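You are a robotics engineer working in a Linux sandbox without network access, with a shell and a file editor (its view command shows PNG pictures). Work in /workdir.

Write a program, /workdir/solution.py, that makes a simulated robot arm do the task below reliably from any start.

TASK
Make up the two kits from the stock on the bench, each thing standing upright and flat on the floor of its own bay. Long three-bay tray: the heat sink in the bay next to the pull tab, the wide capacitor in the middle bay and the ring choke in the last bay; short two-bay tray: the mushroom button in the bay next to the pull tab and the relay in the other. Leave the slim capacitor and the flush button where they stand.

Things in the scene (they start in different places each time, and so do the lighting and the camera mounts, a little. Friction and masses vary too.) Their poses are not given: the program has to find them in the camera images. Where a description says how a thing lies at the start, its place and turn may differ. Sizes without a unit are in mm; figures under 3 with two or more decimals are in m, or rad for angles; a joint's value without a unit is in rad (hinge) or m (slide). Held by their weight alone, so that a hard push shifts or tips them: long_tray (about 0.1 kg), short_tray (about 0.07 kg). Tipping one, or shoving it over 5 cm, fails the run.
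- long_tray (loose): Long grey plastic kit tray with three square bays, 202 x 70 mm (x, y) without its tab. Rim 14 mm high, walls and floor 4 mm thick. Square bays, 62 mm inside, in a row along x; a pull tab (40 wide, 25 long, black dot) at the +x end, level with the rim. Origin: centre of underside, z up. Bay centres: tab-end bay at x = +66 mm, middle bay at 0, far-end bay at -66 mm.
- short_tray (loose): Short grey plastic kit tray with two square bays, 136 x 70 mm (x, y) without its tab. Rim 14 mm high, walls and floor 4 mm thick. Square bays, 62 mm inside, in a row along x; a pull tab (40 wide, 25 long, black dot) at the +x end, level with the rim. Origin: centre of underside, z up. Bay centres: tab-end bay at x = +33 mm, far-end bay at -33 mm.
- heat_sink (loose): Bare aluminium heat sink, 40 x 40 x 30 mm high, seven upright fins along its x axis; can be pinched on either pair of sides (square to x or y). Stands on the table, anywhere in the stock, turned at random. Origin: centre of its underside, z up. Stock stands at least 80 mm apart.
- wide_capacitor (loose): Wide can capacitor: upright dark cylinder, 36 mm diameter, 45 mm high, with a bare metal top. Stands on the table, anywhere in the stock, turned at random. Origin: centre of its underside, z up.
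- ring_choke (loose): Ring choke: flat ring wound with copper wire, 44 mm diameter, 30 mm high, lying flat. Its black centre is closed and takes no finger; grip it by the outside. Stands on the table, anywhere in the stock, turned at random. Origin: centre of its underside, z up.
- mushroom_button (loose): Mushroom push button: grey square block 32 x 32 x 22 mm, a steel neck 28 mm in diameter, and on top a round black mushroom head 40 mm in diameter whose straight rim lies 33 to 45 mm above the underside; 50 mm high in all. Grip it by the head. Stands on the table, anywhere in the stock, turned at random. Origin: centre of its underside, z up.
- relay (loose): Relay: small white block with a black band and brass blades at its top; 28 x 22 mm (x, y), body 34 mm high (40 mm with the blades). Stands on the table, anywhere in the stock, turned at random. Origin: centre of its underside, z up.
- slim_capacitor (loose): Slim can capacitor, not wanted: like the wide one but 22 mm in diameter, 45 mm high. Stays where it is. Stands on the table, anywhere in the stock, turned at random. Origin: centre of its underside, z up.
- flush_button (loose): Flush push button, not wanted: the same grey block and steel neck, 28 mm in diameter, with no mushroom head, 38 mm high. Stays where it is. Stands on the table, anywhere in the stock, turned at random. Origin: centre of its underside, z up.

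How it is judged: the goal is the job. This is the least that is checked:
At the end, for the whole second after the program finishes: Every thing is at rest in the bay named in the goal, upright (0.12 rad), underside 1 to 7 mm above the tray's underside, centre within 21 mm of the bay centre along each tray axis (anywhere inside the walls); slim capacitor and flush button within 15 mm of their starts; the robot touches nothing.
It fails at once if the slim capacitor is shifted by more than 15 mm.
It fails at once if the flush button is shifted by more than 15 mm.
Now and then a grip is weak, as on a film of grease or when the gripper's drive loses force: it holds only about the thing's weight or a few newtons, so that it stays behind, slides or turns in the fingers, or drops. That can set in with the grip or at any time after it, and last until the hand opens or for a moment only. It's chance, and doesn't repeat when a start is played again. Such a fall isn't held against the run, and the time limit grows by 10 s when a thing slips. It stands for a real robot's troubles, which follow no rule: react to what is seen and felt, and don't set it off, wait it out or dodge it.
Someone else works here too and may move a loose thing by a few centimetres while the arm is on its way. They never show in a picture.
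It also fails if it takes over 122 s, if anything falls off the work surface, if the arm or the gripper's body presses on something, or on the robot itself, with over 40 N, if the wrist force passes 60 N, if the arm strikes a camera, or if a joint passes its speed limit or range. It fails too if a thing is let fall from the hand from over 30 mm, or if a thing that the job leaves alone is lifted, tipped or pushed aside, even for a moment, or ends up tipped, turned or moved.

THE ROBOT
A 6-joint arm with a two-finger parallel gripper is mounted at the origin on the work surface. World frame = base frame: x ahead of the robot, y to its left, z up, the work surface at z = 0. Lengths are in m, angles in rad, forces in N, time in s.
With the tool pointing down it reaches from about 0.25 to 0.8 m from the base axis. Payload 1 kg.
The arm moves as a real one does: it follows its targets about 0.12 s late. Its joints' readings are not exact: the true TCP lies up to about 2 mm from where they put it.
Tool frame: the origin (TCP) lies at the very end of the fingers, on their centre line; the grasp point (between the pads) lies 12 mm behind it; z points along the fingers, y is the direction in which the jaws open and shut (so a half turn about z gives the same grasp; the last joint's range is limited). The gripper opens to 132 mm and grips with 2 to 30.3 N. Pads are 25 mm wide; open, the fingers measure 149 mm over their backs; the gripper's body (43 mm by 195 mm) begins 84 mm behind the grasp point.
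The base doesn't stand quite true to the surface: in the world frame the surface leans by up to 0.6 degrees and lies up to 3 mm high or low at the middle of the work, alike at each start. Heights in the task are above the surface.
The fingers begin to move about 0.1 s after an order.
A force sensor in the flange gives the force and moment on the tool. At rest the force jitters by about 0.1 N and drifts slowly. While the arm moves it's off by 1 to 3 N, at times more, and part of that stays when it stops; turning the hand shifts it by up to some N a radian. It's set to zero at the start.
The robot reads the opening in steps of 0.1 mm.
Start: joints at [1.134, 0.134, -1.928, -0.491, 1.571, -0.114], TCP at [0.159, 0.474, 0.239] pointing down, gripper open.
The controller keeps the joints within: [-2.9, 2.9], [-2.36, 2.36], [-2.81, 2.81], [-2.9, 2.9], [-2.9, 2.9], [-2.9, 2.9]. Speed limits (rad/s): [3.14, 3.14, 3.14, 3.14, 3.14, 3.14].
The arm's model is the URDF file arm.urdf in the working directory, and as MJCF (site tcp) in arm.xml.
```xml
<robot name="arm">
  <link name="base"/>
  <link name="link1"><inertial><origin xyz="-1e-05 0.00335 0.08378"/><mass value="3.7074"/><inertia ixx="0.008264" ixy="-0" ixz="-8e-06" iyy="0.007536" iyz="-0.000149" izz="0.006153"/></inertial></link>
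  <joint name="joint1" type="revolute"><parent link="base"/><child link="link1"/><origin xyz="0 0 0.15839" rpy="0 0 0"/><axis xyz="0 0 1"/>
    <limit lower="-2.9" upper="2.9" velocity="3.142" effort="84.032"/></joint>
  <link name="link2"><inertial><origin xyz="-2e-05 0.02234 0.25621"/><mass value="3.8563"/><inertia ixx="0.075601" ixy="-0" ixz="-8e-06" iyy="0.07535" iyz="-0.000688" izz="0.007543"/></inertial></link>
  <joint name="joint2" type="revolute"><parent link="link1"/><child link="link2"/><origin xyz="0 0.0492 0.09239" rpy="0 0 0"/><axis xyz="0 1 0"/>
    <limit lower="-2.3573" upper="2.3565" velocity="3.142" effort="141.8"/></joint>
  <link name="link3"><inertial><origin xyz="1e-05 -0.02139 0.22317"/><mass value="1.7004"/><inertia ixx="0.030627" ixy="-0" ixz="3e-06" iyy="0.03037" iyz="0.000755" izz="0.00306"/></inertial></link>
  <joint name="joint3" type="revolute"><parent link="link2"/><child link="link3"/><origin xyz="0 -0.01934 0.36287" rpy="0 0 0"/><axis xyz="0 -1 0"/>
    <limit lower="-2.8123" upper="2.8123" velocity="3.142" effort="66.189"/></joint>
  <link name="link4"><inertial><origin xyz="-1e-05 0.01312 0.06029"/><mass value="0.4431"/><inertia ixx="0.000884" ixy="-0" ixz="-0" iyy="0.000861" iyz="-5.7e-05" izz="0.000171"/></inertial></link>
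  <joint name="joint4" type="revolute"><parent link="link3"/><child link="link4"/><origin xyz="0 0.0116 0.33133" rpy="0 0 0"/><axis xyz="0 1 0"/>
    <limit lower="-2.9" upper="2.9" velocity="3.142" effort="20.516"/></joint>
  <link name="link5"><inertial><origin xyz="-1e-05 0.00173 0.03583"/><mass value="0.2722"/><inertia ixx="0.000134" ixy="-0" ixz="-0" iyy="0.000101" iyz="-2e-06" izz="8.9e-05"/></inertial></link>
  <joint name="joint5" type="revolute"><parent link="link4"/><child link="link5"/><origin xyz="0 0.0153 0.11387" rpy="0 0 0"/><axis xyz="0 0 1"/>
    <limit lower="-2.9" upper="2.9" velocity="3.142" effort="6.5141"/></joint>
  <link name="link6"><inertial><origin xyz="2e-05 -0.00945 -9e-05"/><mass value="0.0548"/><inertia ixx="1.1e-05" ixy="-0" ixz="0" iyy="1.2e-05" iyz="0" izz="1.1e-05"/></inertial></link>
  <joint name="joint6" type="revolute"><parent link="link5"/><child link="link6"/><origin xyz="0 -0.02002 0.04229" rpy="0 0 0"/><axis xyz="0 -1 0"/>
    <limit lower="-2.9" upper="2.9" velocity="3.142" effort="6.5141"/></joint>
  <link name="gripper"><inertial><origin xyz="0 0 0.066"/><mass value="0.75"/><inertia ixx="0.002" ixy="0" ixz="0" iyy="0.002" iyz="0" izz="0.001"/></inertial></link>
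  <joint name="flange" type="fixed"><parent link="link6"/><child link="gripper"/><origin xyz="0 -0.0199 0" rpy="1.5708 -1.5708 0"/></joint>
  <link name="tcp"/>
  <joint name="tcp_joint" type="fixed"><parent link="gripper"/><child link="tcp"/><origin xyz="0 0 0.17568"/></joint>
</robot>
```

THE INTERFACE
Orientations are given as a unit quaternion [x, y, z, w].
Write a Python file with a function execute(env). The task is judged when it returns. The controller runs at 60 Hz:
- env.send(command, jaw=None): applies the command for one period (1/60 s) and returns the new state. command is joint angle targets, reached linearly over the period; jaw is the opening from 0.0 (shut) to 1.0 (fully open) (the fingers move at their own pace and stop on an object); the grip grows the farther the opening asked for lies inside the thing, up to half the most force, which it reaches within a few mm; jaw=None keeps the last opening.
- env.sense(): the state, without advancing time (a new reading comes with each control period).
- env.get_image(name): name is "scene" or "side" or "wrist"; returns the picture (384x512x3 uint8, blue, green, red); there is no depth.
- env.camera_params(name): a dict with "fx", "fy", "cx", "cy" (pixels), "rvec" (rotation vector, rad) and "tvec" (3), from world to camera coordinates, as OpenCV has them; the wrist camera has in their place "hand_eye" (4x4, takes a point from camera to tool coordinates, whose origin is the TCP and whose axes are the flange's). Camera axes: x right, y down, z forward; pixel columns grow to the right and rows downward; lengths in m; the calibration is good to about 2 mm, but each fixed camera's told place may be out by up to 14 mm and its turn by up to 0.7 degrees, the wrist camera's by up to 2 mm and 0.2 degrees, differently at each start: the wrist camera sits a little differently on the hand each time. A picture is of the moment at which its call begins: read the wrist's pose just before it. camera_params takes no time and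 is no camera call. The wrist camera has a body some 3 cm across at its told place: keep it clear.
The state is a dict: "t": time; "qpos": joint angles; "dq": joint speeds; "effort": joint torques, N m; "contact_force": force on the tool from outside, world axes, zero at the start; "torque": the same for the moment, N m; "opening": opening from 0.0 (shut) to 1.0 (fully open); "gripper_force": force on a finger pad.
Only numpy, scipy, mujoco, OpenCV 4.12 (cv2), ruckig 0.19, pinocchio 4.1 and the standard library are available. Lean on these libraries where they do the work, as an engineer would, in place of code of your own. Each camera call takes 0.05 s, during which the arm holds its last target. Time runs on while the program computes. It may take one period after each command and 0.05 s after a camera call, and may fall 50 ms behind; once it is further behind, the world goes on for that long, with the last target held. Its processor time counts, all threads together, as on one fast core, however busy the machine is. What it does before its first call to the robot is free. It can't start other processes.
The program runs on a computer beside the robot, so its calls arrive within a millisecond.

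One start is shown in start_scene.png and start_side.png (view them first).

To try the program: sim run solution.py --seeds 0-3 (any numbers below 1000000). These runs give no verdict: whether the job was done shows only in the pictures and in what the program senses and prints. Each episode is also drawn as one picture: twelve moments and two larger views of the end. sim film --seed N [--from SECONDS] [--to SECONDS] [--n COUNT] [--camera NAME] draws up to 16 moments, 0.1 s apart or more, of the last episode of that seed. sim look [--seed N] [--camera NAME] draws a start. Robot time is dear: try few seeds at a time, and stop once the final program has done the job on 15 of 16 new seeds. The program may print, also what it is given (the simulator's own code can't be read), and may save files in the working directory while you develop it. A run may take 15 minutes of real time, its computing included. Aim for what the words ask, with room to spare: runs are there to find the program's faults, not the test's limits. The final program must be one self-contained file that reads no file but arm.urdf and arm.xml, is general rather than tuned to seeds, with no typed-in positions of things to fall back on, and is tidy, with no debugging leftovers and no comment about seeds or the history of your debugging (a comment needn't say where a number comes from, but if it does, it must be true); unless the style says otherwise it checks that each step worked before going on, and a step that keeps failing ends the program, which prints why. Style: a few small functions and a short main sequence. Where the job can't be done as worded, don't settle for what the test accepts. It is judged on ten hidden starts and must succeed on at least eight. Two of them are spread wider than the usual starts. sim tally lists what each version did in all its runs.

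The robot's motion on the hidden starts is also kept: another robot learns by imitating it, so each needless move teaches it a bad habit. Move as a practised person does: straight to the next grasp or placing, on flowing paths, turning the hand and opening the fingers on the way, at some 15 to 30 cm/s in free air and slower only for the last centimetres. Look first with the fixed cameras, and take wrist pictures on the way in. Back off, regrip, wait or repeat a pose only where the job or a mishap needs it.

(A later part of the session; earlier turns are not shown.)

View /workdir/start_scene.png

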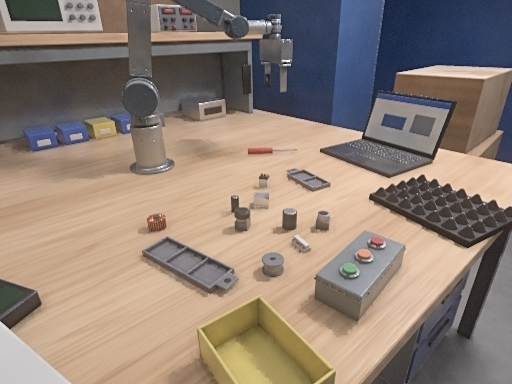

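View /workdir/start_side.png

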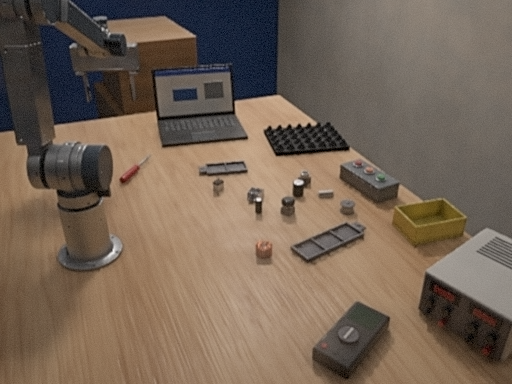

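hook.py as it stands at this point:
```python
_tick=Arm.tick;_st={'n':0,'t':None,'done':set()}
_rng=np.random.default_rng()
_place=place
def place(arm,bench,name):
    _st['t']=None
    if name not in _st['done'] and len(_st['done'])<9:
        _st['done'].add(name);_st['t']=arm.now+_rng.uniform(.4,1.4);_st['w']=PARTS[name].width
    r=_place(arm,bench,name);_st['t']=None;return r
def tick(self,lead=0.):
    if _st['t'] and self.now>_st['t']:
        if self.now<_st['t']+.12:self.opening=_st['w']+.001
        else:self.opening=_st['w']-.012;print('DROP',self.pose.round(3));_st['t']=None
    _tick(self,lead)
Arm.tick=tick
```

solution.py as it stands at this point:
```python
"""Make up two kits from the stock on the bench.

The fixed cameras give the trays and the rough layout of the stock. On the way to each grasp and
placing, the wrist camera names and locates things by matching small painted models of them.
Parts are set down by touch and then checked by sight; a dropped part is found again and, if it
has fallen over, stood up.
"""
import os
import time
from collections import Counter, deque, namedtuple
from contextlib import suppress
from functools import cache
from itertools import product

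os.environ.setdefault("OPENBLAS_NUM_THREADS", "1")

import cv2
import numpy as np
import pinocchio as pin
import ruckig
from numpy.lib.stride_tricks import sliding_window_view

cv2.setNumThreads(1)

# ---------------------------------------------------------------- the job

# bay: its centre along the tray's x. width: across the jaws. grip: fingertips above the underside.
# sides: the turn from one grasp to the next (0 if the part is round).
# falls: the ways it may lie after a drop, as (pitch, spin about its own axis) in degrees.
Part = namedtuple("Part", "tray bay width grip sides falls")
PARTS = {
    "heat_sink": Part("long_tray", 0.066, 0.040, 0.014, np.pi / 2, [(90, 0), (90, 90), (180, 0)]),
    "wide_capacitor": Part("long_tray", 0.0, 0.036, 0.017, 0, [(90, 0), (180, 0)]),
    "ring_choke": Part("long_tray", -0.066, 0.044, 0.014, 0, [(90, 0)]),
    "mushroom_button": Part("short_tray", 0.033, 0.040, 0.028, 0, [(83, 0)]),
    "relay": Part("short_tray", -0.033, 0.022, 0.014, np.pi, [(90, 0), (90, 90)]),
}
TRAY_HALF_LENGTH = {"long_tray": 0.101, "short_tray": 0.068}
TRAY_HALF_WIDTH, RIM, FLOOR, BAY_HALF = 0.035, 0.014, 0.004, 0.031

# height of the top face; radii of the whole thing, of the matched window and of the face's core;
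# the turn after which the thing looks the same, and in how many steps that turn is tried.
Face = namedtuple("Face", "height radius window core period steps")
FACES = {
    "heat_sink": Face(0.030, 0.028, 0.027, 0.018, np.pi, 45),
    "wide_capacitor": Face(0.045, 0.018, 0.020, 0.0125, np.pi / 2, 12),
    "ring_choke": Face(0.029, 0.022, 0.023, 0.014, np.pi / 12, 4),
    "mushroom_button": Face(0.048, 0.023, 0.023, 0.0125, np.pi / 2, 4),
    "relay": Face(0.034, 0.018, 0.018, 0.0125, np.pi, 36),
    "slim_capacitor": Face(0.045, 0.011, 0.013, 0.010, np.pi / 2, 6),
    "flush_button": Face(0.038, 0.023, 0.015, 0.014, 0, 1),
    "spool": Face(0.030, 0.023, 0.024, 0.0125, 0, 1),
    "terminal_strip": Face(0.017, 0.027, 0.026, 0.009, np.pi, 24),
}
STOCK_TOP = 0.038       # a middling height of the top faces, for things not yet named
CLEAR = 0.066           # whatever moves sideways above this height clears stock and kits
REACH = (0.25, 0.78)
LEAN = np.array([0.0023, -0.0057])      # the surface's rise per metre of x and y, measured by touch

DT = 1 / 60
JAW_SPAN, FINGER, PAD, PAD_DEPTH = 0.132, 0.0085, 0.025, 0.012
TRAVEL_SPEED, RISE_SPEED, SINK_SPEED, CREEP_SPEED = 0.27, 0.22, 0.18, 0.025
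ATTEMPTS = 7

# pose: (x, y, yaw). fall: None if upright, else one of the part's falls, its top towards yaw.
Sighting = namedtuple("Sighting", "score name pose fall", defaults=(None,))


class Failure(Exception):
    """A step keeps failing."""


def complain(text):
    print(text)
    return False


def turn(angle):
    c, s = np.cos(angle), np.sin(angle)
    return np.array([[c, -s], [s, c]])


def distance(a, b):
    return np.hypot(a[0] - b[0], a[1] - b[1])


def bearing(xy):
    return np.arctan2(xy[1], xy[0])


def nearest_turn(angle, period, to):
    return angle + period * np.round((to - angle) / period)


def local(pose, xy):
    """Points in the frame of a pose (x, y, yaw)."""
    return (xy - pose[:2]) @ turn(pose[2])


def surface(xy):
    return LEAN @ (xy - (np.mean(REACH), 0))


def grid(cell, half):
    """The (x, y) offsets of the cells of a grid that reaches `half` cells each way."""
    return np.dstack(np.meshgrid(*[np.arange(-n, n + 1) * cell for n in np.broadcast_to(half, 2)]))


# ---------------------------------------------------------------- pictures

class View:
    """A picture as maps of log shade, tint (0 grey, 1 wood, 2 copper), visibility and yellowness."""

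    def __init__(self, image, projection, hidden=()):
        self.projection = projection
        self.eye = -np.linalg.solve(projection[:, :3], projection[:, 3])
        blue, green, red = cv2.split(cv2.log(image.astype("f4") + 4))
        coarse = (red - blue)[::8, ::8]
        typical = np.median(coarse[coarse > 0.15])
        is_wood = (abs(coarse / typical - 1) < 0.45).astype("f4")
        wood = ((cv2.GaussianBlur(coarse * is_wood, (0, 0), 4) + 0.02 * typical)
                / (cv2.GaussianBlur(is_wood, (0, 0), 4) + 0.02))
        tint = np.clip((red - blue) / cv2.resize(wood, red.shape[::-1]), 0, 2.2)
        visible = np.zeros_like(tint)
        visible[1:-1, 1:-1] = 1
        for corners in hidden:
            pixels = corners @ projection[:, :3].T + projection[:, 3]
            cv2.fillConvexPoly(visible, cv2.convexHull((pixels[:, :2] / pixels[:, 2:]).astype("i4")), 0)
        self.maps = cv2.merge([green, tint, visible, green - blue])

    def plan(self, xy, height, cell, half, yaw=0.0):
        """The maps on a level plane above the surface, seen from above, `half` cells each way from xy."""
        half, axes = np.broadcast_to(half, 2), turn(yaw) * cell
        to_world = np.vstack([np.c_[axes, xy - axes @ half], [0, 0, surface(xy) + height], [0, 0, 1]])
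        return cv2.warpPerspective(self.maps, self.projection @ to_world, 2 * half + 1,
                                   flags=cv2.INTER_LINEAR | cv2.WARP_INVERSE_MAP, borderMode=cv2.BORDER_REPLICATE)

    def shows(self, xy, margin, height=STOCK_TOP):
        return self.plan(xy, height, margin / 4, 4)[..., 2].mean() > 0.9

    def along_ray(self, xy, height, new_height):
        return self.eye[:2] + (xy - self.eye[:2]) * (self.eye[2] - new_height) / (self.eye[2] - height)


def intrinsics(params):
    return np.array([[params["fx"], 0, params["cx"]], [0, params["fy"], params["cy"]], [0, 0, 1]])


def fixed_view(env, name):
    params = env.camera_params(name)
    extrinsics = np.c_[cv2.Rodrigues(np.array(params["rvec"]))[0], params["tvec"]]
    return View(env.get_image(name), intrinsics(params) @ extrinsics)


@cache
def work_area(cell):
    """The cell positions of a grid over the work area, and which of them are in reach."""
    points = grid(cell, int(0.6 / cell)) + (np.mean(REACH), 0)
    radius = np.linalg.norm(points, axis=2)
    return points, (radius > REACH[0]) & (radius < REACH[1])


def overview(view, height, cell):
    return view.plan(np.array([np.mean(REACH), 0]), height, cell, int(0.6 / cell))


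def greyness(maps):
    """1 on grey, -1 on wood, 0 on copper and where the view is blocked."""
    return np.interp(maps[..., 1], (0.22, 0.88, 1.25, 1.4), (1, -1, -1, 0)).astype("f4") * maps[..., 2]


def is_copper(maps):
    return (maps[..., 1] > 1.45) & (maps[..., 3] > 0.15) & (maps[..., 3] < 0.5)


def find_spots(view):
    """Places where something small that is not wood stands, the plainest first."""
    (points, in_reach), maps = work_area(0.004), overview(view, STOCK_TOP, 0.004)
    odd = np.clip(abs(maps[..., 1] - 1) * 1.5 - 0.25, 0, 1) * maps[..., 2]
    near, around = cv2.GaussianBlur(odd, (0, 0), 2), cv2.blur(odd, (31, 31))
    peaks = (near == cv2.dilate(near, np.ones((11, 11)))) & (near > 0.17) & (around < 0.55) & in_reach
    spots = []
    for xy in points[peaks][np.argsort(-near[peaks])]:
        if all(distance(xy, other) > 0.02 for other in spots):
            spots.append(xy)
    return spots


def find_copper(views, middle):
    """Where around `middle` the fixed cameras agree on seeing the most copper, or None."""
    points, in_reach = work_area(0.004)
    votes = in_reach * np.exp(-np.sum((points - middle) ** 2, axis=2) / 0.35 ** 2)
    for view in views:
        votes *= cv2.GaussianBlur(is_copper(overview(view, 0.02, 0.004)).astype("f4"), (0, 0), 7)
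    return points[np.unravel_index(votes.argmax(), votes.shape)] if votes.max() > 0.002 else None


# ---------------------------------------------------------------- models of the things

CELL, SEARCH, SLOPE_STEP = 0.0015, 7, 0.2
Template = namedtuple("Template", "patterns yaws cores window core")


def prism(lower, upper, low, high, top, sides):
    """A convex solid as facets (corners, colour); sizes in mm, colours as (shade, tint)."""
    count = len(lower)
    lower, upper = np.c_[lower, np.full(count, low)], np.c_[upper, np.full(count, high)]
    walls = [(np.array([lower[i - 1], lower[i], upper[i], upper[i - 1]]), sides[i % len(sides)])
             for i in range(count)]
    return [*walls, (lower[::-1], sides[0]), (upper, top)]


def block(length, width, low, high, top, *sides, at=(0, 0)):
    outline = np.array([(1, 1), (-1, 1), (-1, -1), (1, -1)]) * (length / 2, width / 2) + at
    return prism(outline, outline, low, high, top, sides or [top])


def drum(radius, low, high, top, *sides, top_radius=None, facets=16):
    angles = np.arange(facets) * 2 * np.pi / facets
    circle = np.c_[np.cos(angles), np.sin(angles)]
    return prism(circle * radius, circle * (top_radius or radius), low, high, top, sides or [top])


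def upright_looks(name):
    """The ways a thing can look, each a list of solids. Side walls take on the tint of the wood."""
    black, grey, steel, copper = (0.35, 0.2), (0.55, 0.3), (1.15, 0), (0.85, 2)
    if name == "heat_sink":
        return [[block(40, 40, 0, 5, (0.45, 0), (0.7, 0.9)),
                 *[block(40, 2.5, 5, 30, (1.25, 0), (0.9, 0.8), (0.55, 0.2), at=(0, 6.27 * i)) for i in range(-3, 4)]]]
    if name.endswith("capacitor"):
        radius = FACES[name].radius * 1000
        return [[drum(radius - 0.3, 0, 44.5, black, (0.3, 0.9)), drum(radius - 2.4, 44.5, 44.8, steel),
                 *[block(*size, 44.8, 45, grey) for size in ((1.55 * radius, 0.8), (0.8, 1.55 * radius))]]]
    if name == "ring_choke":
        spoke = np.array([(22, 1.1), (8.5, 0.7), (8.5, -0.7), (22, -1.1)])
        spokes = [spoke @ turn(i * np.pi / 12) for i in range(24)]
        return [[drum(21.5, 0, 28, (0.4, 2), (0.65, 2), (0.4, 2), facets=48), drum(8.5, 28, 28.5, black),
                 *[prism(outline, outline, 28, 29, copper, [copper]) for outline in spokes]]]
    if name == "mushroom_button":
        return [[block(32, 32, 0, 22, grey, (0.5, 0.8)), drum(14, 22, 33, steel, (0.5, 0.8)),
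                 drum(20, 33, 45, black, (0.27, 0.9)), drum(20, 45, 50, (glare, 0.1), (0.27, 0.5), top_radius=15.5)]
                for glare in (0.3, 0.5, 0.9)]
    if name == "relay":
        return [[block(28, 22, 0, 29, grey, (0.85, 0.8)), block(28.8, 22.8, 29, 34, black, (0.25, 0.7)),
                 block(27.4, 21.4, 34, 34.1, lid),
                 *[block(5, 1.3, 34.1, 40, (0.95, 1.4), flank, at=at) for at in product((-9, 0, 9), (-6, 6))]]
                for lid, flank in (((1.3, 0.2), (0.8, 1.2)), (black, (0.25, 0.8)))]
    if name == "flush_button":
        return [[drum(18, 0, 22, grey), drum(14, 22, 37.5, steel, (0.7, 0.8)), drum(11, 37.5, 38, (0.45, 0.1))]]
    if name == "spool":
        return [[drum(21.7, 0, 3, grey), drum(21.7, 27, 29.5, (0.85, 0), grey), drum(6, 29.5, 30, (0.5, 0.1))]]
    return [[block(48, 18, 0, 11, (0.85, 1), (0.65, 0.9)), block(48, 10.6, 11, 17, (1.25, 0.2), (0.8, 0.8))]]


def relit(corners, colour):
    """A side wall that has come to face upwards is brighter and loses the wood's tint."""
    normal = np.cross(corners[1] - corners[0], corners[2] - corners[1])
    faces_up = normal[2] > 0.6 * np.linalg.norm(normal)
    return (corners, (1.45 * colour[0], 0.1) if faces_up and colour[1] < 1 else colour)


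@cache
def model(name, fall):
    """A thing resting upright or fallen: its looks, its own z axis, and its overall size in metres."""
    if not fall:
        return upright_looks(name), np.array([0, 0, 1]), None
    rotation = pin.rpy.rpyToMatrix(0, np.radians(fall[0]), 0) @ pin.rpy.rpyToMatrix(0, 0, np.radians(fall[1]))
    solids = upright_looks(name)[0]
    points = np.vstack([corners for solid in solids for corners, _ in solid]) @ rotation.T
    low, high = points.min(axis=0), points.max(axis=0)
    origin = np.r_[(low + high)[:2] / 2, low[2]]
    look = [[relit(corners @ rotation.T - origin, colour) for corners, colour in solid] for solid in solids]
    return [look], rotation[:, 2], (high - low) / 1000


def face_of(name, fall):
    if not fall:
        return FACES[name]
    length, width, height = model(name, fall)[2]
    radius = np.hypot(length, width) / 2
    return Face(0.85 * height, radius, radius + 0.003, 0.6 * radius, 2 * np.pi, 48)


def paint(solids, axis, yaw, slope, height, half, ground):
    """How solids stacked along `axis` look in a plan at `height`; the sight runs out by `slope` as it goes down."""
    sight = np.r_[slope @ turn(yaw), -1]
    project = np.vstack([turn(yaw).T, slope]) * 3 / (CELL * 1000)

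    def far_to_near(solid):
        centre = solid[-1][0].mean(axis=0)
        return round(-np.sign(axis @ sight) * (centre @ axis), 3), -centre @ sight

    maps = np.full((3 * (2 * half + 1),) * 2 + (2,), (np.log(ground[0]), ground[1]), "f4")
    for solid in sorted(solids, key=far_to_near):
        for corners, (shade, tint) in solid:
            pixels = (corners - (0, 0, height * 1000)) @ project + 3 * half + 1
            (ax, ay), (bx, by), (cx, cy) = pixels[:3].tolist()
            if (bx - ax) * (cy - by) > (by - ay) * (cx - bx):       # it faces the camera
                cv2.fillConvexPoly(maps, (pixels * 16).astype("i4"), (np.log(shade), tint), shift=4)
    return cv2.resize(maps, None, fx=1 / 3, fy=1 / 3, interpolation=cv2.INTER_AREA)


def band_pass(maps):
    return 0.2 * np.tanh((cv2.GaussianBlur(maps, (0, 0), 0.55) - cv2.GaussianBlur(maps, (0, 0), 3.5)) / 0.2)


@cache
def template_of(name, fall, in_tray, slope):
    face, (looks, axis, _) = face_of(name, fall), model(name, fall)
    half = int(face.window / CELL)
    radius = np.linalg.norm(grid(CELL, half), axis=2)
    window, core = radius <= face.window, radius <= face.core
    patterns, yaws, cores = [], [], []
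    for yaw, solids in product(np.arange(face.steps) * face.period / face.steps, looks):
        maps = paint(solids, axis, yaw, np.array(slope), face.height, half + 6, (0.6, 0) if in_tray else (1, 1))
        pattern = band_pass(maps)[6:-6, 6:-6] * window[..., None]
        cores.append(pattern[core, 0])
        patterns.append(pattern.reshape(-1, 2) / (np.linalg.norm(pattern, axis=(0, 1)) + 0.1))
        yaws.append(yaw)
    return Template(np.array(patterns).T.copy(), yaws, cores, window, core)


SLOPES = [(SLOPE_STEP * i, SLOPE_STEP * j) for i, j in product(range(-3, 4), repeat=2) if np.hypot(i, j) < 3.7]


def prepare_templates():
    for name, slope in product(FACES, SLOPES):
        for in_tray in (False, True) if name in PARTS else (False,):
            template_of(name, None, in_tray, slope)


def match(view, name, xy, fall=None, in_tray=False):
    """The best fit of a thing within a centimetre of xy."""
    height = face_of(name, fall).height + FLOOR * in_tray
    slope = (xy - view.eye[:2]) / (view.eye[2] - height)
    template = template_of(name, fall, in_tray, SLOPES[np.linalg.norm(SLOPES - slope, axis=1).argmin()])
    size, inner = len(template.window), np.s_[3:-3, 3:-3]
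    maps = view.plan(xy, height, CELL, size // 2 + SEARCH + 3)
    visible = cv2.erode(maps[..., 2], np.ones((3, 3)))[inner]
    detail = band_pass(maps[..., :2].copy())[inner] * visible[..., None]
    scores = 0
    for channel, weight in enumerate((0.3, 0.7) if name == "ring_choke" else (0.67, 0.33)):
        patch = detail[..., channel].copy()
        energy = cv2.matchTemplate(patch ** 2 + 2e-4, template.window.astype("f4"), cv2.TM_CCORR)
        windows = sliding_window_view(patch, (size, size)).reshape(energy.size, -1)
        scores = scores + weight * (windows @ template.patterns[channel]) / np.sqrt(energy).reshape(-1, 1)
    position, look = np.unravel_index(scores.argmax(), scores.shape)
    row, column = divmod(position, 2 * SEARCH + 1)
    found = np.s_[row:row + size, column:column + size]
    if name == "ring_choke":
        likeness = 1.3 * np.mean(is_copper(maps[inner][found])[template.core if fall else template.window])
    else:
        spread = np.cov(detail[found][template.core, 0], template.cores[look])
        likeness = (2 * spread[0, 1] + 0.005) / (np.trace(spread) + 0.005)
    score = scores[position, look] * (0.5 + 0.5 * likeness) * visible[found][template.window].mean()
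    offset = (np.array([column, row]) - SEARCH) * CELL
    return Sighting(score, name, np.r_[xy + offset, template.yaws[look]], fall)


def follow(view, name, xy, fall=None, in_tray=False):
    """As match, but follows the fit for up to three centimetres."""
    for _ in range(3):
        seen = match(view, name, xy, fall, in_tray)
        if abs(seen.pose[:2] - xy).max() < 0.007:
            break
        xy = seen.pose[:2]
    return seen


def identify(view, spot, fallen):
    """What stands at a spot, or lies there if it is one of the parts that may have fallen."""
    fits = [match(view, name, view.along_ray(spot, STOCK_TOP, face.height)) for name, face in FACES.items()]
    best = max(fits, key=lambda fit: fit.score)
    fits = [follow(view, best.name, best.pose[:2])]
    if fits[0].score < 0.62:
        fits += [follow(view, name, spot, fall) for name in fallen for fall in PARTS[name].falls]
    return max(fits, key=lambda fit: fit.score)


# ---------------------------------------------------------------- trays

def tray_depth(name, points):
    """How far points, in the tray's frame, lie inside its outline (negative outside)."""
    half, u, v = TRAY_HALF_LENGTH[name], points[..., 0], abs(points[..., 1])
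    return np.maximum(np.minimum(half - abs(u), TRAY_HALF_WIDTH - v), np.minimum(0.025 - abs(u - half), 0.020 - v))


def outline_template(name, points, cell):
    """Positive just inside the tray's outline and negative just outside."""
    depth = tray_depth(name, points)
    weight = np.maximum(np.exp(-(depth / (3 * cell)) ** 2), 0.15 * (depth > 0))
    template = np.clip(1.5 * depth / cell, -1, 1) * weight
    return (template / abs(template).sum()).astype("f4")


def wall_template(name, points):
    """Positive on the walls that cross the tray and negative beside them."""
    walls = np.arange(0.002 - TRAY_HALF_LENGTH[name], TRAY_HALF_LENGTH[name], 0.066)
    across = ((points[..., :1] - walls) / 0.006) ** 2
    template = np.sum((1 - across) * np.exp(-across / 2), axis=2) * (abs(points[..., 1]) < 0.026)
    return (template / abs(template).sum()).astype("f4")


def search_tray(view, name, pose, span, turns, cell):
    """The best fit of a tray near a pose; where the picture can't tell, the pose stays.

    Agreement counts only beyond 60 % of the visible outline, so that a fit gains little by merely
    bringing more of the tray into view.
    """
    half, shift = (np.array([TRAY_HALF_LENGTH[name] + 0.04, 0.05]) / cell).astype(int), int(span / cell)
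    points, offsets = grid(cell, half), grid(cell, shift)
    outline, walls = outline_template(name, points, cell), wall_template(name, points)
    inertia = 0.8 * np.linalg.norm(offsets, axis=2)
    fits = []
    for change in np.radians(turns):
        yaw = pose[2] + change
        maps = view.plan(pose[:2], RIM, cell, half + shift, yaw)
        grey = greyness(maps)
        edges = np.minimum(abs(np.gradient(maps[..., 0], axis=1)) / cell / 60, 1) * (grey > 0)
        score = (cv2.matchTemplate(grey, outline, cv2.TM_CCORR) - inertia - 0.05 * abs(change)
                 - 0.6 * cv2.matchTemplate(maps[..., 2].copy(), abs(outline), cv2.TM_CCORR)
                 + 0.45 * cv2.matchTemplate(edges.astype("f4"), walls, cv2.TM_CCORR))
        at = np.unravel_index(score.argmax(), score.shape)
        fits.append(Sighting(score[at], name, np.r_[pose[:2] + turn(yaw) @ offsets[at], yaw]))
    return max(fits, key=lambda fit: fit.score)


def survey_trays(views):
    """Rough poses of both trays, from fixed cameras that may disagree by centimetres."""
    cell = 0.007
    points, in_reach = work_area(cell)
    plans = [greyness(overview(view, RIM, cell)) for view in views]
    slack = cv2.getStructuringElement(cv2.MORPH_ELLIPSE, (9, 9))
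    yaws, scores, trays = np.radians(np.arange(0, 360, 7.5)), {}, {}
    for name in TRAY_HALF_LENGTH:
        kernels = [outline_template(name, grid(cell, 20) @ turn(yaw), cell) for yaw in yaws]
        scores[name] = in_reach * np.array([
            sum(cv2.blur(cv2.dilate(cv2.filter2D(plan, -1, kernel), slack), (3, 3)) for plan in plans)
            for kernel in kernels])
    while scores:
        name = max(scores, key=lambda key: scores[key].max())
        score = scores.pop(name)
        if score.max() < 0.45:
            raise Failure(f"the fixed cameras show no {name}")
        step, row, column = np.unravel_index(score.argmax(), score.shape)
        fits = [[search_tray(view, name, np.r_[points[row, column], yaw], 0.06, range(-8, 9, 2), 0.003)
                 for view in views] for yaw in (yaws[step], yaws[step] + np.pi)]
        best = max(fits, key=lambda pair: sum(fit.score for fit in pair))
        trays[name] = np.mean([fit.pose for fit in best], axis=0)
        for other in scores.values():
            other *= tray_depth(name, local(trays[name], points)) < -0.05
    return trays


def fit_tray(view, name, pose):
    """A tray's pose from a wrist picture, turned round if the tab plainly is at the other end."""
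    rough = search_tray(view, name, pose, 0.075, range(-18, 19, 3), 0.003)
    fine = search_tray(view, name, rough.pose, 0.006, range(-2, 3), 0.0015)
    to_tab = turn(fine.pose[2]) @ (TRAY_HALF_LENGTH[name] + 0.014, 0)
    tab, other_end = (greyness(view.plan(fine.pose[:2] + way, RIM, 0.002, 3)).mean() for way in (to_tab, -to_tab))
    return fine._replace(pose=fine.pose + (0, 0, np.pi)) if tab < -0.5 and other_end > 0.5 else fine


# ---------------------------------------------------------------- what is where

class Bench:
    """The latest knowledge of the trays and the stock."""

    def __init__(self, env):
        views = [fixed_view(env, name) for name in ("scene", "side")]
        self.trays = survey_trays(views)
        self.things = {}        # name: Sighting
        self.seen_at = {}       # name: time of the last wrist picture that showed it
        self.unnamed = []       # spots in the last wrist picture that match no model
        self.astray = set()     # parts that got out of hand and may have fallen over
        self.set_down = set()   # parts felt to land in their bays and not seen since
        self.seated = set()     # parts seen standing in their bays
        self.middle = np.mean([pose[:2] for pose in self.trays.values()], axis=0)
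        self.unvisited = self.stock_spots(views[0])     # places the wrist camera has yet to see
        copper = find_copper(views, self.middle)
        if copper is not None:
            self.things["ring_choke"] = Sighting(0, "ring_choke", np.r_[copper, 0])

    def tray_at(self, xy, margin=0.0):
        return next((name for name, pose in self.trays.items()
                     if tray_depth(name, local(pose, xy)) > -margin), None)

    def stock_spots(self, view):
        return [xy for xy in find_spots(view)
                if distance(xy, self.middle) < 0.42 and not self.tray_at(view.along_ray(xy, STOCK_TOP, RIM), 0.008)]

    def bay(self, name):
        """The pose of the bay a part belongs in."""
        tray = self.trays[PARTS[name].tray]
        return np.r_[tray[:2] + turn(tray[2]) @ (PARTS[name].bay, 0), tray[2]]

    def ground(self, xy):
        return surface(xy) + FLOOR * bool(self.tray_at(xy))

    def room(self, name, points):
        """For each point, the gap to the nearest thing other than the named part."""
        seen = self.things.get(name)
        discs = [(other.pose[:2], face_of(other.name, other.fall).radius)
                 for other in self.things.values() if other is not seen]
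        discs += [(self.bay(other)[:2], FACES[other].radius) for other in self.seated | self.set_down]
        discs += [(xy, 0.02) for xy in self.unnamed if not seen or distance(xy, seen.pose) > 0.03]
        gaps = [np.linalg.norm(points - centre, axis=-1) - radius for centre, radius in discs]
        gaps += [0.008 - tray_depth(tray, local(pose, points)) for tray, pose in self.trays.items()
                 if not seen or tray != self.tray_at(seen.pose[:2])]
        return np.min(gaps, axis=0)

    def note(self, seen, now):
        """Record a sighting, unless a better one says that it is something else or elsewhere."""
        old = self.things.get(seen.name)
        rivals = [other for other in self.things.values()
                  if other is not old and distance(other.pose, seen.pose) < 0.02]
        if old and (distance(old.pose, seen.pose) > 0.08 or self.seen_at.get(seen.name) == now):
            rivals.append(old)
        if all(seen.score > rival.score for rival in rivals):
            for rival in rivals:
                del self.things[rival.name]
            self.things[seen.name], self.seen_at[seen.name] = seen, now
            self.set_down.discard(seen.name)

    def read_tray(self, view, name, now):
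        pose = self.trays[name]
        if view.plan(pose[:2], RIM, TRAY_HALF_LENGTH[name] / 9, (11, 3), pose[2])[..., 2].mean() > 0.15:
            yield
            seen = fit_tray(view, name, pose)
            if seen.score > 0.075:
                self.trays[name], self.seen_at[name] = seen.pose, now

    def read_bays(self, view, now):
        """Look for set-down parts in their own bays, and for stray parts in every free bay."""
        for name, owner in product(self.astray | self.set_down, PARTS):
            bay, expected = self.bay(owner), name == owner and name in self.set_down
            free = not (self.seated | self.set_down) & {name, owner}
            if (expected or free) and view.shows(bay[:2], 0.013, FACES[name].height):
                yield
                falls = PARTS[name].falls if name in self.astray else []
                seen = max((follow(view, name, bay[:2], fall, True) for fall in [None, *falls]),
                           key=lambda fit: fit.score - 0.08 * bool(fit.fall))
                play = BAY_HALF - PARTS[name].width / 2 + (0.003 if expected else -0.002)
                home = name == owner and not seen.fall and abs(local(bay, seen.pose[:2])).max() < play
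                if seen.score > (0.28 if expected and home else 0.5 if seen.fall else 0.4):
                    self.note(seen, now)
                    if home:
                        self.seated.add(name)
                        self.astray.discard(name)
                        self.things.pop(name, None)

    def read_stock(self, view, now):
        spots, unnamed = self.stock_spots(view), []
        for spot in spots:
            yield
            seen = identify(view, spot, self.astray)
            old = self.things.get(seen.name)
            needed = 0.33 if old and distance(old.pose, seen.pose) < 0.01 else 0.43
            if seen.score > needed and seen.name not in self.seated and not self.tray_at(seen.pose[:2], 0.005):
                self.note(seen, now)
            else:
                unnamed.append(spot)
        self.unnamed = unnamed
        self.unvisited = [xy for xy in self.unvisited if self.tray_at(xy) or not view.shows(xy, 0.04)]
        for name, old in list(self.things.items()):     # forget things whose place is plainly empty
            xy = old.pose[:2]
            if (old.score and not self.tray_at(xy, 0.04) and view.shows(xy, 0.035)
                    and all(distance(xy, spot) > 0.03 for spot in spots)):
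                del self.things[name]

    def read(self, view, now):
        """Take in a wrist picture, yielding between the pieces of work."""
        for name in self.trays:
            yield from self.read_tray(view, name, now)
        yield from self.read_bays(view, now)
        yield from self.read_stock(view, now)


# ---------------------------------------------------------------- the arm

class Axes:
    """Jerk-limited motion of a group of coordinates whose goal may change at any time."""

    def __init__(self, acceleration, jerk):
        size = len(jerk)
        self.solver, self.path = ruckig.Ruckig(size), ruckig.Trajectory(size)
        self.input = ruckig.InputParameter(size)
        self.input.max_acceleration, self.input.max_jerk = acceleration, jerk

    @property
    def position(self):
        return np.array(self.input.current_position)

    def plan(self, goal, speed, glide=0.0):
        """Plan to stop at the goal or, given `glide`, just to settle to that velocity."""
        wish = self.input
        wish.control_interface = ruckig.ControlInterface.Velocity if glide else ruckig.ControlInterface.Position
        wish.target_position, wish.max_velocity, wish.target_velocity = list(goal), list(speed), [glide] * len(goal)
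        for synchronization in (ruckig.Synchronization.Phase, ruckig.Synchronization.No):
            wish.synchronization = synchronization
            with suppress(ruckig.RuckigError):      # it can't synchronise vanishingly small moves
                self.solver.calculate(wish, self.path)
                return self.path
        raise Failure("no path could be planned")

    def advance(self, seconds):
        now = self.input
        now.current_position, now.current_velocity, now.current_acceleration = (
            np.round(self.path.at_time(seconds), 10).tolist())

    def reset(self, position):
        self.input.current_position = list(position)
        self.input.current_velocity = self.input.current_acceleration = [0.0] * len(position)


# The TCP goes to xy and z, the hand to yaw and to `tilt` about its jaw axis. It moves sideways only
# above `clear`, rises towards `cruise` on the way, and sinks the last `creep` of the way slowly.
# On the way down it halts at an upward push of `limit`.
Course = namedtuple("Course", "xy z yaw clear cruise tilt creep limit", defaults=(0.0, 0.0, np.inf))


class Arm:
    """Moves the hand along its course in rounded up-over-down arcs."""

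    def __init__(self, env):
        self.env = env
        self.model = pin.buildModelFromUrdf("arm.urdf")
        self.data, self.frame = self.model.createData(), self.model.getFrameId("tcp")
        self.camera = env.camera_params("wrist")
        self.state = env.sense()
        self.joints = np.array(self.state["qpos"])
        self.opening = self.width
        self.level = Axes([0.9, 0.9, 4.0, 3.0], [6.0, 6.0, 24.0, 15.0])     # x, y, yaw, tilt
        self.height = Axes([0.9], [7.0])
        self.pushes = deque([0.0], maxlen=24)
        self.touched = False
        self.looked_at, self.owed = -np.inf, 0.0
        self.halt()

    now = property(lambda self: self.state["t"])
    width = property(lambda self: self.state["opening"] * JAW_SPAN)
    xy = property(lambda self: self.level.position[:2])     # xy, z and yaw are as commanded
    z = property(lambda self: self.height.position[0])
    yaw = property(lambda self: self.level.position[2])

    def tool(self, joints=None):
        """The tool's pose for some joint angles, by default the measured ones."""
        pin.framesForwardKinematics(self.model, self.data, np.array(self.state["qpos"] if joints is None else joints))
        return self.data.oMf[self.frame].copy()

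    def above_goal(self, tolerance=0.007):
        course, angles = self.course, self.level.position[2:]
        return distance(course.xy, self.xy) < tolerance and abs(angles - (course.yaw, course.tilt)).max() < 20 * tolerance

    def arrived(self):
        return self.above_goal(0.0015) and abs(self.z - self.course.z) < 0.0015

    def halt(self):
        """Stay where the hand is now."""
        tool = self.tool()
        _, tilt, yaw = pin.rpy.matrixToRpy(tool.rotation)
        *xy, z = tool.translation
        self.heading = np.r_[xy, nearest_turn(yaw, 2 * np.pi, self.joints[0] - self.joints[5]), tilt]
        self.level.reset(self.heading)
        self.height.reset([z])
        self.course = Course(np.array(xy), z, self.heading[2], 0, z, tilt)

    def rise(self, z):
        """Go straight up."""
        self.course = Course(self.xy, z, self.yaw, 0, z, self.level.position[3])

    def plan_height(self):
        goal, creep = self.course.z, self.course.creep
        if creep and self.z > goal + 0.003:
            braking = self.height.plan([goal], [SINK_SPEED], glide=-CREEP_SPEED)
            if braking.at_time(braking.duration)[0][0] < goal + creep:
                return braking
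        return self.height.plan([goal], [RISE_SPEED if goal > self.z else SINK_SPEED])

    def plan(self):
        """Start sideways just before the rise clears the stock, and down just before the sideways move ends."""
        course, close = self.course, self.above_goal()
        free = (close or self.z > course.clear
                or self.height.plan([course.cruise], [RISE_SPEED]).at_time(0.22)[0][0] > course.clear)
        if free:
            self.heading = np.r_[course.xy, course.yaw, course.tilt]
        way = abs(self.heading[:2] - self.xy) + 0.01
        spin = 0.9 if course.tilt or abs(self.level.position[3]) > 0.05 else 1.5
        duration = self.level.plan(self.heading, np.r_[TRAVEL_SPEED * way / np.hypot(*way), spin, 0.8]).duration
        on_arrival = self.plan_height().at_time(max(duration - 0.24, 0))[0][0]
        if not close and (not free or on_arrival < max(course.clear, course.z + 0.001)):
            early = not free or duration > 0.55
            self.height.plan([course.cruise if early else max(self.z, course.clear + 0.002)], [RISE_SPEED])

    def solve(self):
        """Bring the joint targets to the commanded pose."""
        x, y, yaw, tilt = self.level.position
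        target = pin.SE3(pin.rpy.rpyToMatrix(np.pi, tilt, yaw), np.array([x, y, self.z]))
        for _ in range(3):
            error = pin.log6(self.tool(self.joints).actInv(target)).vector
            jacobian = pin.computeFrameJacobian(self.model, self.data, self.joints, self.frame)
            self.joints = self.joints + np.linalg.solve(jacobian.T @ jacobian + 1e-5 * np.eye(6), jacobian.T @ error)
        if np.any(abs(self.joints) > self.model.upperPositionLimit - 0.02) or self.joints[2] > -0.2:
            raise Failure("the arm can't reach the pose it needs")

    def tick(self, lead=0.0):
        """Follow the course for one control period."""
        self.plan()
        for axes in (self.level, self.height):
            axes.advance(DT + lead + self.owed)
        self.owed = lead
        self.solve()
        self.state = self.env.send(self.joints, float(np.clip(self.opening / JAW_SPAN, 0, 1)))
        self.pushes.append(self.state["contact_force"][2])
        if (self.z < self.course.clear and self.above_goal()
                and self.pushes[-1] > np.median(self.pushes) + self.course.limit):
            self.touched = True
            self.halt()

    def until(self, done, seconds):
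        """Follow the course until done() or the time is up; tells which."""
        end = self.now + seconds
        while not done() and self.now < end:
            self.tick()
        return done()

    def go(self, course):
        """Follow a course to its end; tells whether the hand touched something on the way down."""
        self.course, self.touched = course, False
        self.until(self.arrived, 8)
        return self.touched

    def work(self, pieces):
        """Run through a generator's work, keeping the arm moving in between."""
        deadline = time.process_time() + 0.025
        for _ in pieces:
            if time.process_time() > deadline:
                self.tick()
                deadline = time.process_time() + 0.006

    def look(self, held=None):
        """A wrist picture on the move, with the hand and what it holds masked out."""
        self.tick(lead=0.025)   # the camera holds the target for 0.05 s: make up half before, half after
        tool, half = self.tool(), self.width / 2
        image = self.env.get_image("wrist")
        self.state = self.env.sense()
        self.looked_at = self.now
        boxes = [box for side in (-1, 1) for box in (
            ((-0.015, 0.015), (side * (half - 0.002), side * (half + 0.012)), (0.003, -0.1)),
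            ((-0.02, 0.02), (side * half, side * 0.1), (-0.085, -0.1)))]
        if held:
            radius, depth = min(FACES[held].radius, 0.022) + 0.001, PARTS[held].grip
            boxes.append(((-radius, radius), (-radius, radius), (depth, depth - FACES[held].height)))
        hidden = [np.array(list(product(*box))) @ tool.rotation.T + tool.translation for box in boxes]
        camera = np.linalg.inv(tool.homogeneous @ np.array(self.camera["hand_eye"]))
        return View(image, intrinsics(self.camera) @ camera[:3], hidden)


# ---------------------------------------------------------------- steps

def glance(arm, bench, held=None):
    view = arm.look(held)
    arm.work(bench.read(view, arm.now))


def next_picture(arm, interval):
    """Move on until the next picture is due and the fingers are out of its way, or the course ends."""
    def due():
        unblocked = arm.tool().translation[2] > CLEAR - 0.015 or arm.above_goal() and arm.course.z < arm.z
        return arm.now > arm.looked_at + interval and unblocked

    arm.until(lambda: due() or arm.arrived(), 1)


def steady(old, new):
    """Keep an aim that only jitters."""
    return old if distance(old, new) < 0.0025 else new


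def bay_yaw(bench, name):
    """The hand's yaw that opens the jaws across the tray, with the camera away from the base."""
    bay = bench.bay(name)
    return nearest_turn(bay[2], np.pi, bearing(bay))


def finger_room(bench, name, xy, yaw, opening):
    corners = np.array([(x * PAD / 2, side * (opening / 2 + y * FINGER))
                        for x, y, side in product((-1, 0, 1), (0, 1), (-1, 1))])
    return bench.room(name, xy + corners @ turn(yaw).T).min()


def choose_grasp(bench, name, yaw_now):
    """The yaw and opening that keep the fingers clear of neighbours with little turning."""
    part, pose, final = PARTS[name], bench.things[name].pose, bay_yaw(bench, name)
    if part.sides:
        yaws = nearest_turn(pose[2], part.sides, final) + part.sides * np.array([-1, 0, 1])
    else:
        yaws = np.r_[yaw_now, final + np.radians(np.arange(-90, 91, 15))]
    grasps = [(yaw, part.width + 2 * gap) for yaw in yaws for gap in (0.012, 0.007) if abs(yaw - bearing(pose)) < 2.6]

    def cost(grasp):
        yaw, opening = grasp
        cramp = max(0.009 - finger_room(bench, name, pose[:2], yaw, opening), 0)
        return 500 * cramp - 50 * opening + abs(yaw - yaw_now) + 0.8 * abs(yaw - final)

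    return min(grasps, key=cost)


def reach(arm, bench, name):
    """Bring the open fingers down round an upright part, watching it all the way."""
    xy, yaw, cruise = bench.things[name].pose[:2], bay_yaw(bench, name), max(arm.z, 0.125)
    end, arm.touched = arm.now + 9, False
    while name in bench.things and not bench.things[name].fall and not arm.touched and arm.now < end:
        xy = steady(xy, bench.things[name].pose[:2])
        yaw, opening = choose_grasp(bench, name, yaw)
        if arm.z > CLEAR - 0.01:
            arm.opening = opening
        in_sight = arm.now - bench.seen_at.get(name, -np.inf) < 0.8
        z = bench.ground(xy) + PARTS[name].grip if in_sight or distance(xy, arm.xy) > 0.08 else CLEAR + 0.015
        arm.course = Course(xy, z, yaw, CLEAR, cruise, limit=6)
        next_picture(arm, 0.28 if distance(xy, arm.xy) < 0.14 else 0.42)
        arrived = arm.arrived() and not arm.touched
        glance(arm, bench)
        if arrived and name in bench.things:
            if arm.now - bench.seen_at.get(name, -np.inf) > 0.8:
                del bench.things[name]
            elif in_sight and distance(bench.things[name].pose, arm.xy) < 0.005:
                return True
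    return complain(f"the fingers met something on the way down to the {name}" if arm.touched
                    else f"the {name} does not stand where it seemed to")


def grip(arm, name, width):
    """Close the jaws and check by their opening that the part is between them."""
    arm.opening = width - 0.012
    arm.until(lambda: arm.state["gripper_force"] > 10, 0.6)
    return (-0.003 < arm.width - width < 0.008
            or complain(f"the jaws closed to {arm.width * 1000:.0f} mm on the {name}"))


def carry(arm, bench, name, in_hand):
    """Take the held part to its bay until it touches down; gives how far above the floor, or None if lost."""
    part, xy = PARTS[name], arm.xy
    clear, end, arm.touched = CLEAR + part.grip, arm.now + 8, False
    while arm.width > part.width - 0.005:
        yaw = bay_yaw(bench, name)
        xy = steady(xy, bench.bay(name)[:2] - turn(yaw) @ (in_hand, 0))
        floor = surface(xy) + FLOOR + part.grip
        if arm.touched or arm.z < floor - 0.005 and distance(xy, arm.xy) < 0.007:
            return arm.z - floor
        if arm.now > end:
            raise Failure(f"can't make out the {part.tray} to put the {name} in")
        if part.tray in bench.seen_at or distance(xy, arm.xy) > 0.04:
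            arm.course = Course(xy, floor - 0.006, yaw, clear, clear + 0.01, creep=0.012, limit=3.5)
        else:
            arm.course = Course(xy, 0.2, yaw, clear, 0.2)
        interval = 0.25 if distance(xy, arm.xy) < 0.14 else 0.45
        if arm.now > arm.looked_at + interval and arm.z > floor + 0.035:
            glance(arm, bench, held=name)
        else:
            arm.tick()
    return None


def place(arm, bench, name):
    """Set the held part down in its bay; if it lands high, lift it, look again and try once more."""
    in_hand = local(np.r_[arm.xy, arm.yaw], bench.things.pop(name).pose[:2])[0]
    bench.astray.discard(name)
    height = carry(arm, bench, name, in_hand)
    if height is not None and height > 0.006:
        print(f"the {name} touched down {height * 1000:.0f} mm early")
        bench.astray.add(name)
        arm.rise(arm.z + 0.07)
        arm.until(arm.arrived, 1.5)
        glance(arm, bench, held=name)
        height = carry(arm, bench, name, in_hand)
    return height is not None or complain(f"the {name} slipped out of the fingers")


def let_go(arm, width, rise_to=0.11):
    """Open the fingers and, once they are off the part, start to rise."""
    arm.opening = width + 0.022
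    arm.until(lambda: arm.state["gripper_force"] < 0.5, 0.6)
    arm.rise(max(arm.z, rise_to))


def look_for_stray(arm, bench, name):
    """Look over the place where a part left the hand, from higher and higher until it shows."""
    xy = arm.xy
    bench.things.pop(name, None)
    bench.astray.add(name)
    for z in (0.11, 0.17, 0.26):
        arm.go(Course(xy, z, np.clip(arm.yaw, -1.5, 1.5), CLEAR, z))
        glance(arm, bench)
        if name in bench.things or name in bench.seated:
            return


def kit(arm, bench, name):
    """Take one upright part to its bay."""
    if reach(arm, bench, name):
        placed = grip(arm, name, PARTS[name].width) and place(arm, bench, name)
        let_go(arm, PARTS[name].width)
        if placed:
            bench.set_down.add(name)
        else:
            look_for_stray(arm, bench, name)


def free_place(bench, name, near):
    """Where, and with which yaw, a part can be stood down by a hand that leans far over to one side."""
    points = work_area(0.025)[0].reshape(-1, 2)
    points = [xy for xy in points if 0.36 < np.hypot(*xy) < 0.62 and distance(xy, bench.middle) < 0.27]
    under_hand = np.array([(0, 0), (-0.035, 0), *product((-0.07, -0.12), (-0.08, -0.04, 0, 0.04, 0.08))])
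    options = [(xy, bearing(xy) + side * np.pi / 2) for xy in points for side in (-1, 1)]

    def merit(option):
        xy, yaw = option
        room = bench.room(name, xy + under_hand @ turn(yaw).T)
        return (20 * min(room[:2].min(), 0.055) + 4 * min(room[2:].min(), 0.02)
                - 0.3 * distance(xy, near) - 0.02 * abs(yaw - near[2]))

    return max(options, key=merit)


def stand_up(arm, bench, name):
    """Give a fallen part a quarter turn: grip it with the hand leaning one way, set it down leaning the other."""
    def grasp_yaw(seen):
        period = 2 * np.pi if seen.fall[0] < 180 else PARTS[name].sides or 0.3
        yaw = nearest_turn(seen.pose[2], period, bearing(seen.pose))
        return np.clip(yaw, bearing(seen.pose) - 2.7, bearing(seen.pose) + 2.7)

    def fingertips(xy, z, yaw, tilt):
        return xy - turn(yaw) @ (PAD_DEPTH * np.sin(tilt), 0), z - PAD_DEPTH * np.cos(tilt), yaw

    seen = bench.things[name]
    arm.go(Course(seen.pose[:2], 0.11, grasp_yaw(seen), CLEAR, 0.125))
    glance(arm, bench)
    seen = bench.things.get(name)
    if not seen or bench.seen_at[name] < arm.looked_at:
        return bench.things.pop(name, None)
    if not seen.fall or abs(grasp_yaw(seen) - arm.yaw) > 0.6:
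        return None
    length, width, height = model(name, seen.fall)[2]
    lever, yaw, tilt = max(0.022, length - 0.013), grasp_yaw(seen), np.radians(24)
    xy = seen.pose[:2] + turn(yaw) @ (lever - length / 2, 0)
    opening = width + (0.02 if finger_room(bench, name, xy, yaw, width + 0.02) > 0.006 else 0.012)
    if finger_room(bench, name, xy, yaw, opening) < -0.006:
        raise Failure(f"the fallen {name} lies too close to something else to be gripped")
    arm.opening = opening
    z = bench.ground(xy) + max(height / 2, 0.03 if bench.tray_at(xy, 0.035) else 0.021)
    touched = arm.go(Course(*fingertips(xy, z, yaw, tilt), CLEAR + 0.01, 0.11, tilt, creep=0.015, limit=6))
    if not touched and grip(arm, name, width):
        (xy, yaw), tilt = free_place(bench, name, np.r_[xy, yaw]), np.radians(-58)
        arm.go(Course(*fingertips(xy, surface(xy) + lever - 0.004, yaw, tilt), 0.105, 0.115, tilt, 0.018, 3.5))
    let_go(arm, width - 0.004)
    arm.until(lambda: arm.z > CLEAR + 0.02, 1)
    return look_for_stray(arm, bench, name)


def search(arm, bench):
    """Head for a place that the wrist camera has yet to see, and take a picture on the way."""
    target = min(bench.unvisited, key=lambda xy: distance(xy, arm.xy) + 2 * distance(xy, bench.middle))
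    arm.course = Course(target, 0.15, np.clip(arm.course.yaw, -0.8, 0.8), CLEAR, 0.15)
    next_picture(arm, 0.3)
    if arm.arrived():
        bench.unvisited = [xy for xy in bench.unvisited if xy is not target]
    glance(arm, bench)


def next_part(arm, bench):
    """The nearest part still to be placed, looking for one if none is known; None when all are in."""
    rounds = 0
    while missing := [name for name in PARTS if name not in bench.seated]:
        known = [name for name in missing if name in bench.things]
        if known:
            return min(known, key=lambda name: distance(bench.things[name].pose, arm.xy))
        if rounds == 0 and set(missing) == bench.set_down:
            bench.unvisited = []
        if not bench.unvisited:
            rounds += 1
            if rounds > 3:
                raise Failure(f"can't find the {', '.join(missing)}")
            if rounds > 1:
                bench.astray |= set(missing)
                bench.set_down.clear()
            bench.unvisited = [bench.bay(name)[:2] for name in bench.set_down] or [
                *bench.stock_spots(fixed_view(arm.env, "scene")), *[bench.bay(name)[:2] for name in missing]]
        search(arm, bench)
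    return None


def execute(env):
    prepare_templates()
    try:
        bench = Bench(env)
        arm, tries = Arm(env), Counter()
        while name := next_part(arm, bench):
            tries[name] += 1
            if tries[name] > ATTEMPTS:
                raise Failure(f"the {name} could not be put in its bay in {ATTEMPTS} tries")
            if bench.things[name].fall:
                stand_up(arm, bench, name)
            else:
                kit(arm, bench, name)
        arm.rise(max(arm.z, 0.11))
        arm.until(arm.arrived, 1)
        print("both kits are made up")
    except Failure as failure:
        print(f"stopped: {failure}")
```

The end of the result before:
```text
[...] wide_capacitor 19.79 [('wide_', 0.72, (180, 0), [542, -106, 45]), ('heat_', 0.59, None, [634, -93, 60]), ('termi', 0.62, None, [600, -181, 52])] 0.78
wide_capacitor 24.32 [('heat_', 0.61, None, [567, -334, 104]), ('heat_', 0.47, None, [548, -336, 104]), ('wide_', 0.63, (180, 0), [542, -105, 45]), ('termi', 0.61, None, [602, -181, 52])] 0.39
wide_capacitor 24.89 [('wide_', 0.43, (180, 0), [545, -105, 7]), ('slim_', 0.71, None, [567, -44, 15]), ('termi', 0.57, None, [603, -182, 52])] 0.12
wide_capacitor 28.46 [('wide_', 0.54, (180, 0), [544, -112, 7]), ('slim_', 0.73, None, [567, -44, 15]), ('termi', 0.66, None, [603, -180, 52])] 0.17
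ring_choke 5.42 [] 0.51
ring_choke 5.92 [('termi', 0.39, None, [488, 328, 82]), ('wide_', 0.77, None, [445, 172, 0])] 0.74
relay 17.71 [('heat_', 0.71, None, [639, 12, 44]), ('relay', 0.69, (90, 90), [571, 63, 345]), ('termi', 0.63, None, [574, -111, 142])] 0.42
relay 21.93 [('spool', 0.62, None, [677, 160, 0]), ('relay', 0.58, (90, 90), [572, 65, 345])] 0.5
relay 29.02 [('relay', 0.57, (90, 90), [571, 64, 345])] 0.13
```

```bash
cd /workdir; python3 - <<'E'
s=open('solution.py').read()
def rep(a,b):
    global s
    assert a in s,a
    s=s.replace(a,b)
rep('''def identify(view, spot, fallen):
    """What stands at a spot, or lies there if it is one of the parts that may have fallen."""
    fits = [match(view, name, view.along_ray(spot, STOCK_TOP, face.height)) for name, face in FACES.items()]
''','''def identify(view, spot, standing, fallen):
    """Which of the things that may be standing, or may have fallen, is at a spot."""
    fits = [match(view, name, view.along_ray(spot, STOCK_TOP, FACES[name].height)) for name in standing]
''')
rep('''    def read_stock(self''','''    def candidates(self, spot):
        """The things that may be standing at a spot, and the parts that may have fallen there."""
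        standing = [name for name in FACES if name not in self.seated]
        if not self.astray:
            return standing, []
        sure = {name: seen.pose for name, seen in self.things.items() if seen.score > 0.5 and not seen.fall}
        taken = any(distance(spot, pose) < 0.012 for pose in sure.values())
        return ([name for name in standing if name not in PARTS or distance(sure.get(name, spot), spot) < 0.08],
                [] if taken else [name for name in self.astray if name not in sure])

    def read_stock(self''')
rep("identify(view, spot, self.astray)","identify(view, spot, *self.candidates(spot))")
rep("needed and seen.name not in self.seated and","needed and")
open('solution.py','w').write(s)
s=open('hook.py').read()
s=s.replace("if name not in _st['done'] and len(_st['done'])<9:","if name not in _st['done'] and name in _pick:").replace("_place=place","_place=place;_pick=_rng.choice(list(PARTS),2,replace=False)").replace("self.pose.round(3)","self.xy.round(3),round(self.z,3)")
s+='''
_su=stand_up
def stand_up(arm,bench,name):
    t=bench.things[name];print('STANDUP',name,t.fall,t.pose.round(2),round(t.score,2));return _su(arm,bench,name)
'''
open('hook.py','w').write(s)
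E
sim run dbg.py --seeds 24-29 | grep -v drawn
```

```text
seed 24: ran (36.07 s, 2.33 s of it while the program computed)
  peaks (forces smoothed over 0.04 s; joint_speed as a share of its limit): {'wrist_N': 21.54, 'joint_speed': 0.47}; upsets: ['heat_sink was moved 35 mm at 2.7 s']
  printed:
    4.07 the ring_choke slipped out of the fingers
    17.68 DROP [0.501 0.311] 0.054
    17.84 the relay slipped out of the fingers
    18.75 STANDUP relay (90, 0) [0.51 0.38 2.75] 0.49
    21.38 STANDUP relay (90, 0) [0.52 0.38 5.89] 0.49
    24.10 STANDUP relay (90, 0) [0.51 0.38 2.75] 0.51
    26.73 STANDUP relay (90, 0) [0.52 0.38 5.89] 0.47
    29.29 STANDUP relay (90, 0) [0.51 0.38 2.75] 0.52
    31.79 STANDUP relay (90, 0) [0.52 0.38 5.89] 0.47
    34.36 stopped: the relay could not be put in its bay in 7 tries
    WEAK at 3.92 force 2.6
    log 61751 ring:None ring:-5.5 mush:2.9 rela:None
seed 25: ran (88.95 s, 4.72 s of it while the program computed)
  peaks (forces smoothed over 0.04 s; joint_speed as a share of its limit): {'wrist_N': 10.55, 'joint_speed': 0.63}
  printed:
    20.26 DROP [0.631 0.067] 0.09
    20.43 the heat_sink slipped out of the fingers
    25.65 DROP [0.553 0.176] 0.104
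    25.82 the mushroom_button slipped out of the fingers
    28.23 STANDUP mushroom_button (83, 0) [0.5  0.16 3.53] 0.45
    38.73 STANDUP mushroom_button (83, 0) [0.5  0.16 3.53] 0.49
    52.02 STANDUP mushroom_button (83, 0) [0.5  0.16 3.4 ] 0.44
    64.05 STANDUP mushroom_button (83, 0) [0.5  0.16 3.4 ] 0.5
    69.51 STANDUP mushroom_button (83, 0) [0.5  0.16 3.4 ] 0.43
    76.38 STANDUP mushroom_button (83, 0) [0.5  0.16 3.4 ] 0.49
    86.25 stopped: the mushroom_button could not be put in its bay in 7 tries
    log 46195 ring:1.5 wide:1.7 rela:1.4 heat:None mush:None heat:1.1
seed 26: ran (49.05 s, 3.62 s of it while the program computed)
  peaks (forces smoothed over 0.04 s; joint_speed as a share of its limit): {'wrist_N': 23.05, 'joint_speed': 0.58}
  printed:
    14.22 DROP [0.523 0.037] 0.089
    14.38 the relay slipped out of the fingers
    23.93 DROP [ 0.609 -0.026] 0.093
    24.13 the wide_capacitor slipped out of the fingers
    29.28 STANDUP relay (90, 90) [0.5  0.02 3.01] 0.72
    47.19 both kits are made up
    log 35836 ring:-5.4 heat:0.3 rela:None mush:0.6 wide:None wide:0.1 rela:2.4
seed 27: ran (57.57 s, 2.3 s of it while the program computed)
  peaks (forces smoothed over 0.04 s; joint_speed as a share of its limit): {'wrist_N': 7.02, 'joint_speed': 0.6}; upsets: ['heat_sink was moved 32 mm at 2.9 s']
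  printed:
    10.11 the mushroom_button slipped out of the fingers
    12.28 the mushroom_button slipped out of the fingers
    20.82 DROP [ 0.55  -0.125] 0.087
    20.98 the wide_capacitor slipped out of the fingers
    30.93 DROP [ 0.614 -0.118] 0.09
    31.14 the relay slipped out of the fingers
    32.21 STANDUP relay (90, 0) [ 0.59 -0.18  4.06] 0.45
    34.73 STANDUP relay (90, 90) [ 0.57 -0.17  2.49] 0.66
    55.64 both kits are made up
    WEAK at 9.97 force 1.2
    WEAK at 12.17 force 3.8
    log 41474 ring:1.2 mush:None mush:None mush:1.0 wide:None wide:-0.4 rela:None rela:2.4 heat:1.3
seed 28: ran (34.71 s, 2.04 s of it while the program computed)
  peaks (forces smoothed over 0.04 s; joint_speed as a share of its limit): {'wrist_N': 11.49, 'joint_speed': 0.65}
  printed:
    18.33 DROP [ 0.606 -0.086] 0.082
    18.57 the heat_sink slipped out of the fingers
    27.00 DROP [ 0.652 -0.013] 0.104
    27.17 the mushroom_button slipped out of the fingers
    32.87 both kits are made up
    log 821 ring:1.3 rela:1.6 wide:1.8 heat:None heat:1.9 mush:None mush:0.1
seed 29: ran (62.35 s, 8.0 s of it while the program computed)
  peaks (forces smoothed over 0.04 s; joint_speed as a share of its limit): {'wrist_N': 20.04, 'joint_speed': 0.49}
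  printed:
    4.68 DROP [0.445 0.1  ] 0.09
    4.85 the ring_choke slipped out of the fingers
    17.42 DROP [0.467 0.143] 0.093
    17.58 the wide_capacitor slipped out of the fingers
    60.02 stopped: can't find the ring_choke
    log 21559 ring:None heat:1.8 wide:None wide:1.5 rela:0.5 mush:0.5
6 run
```

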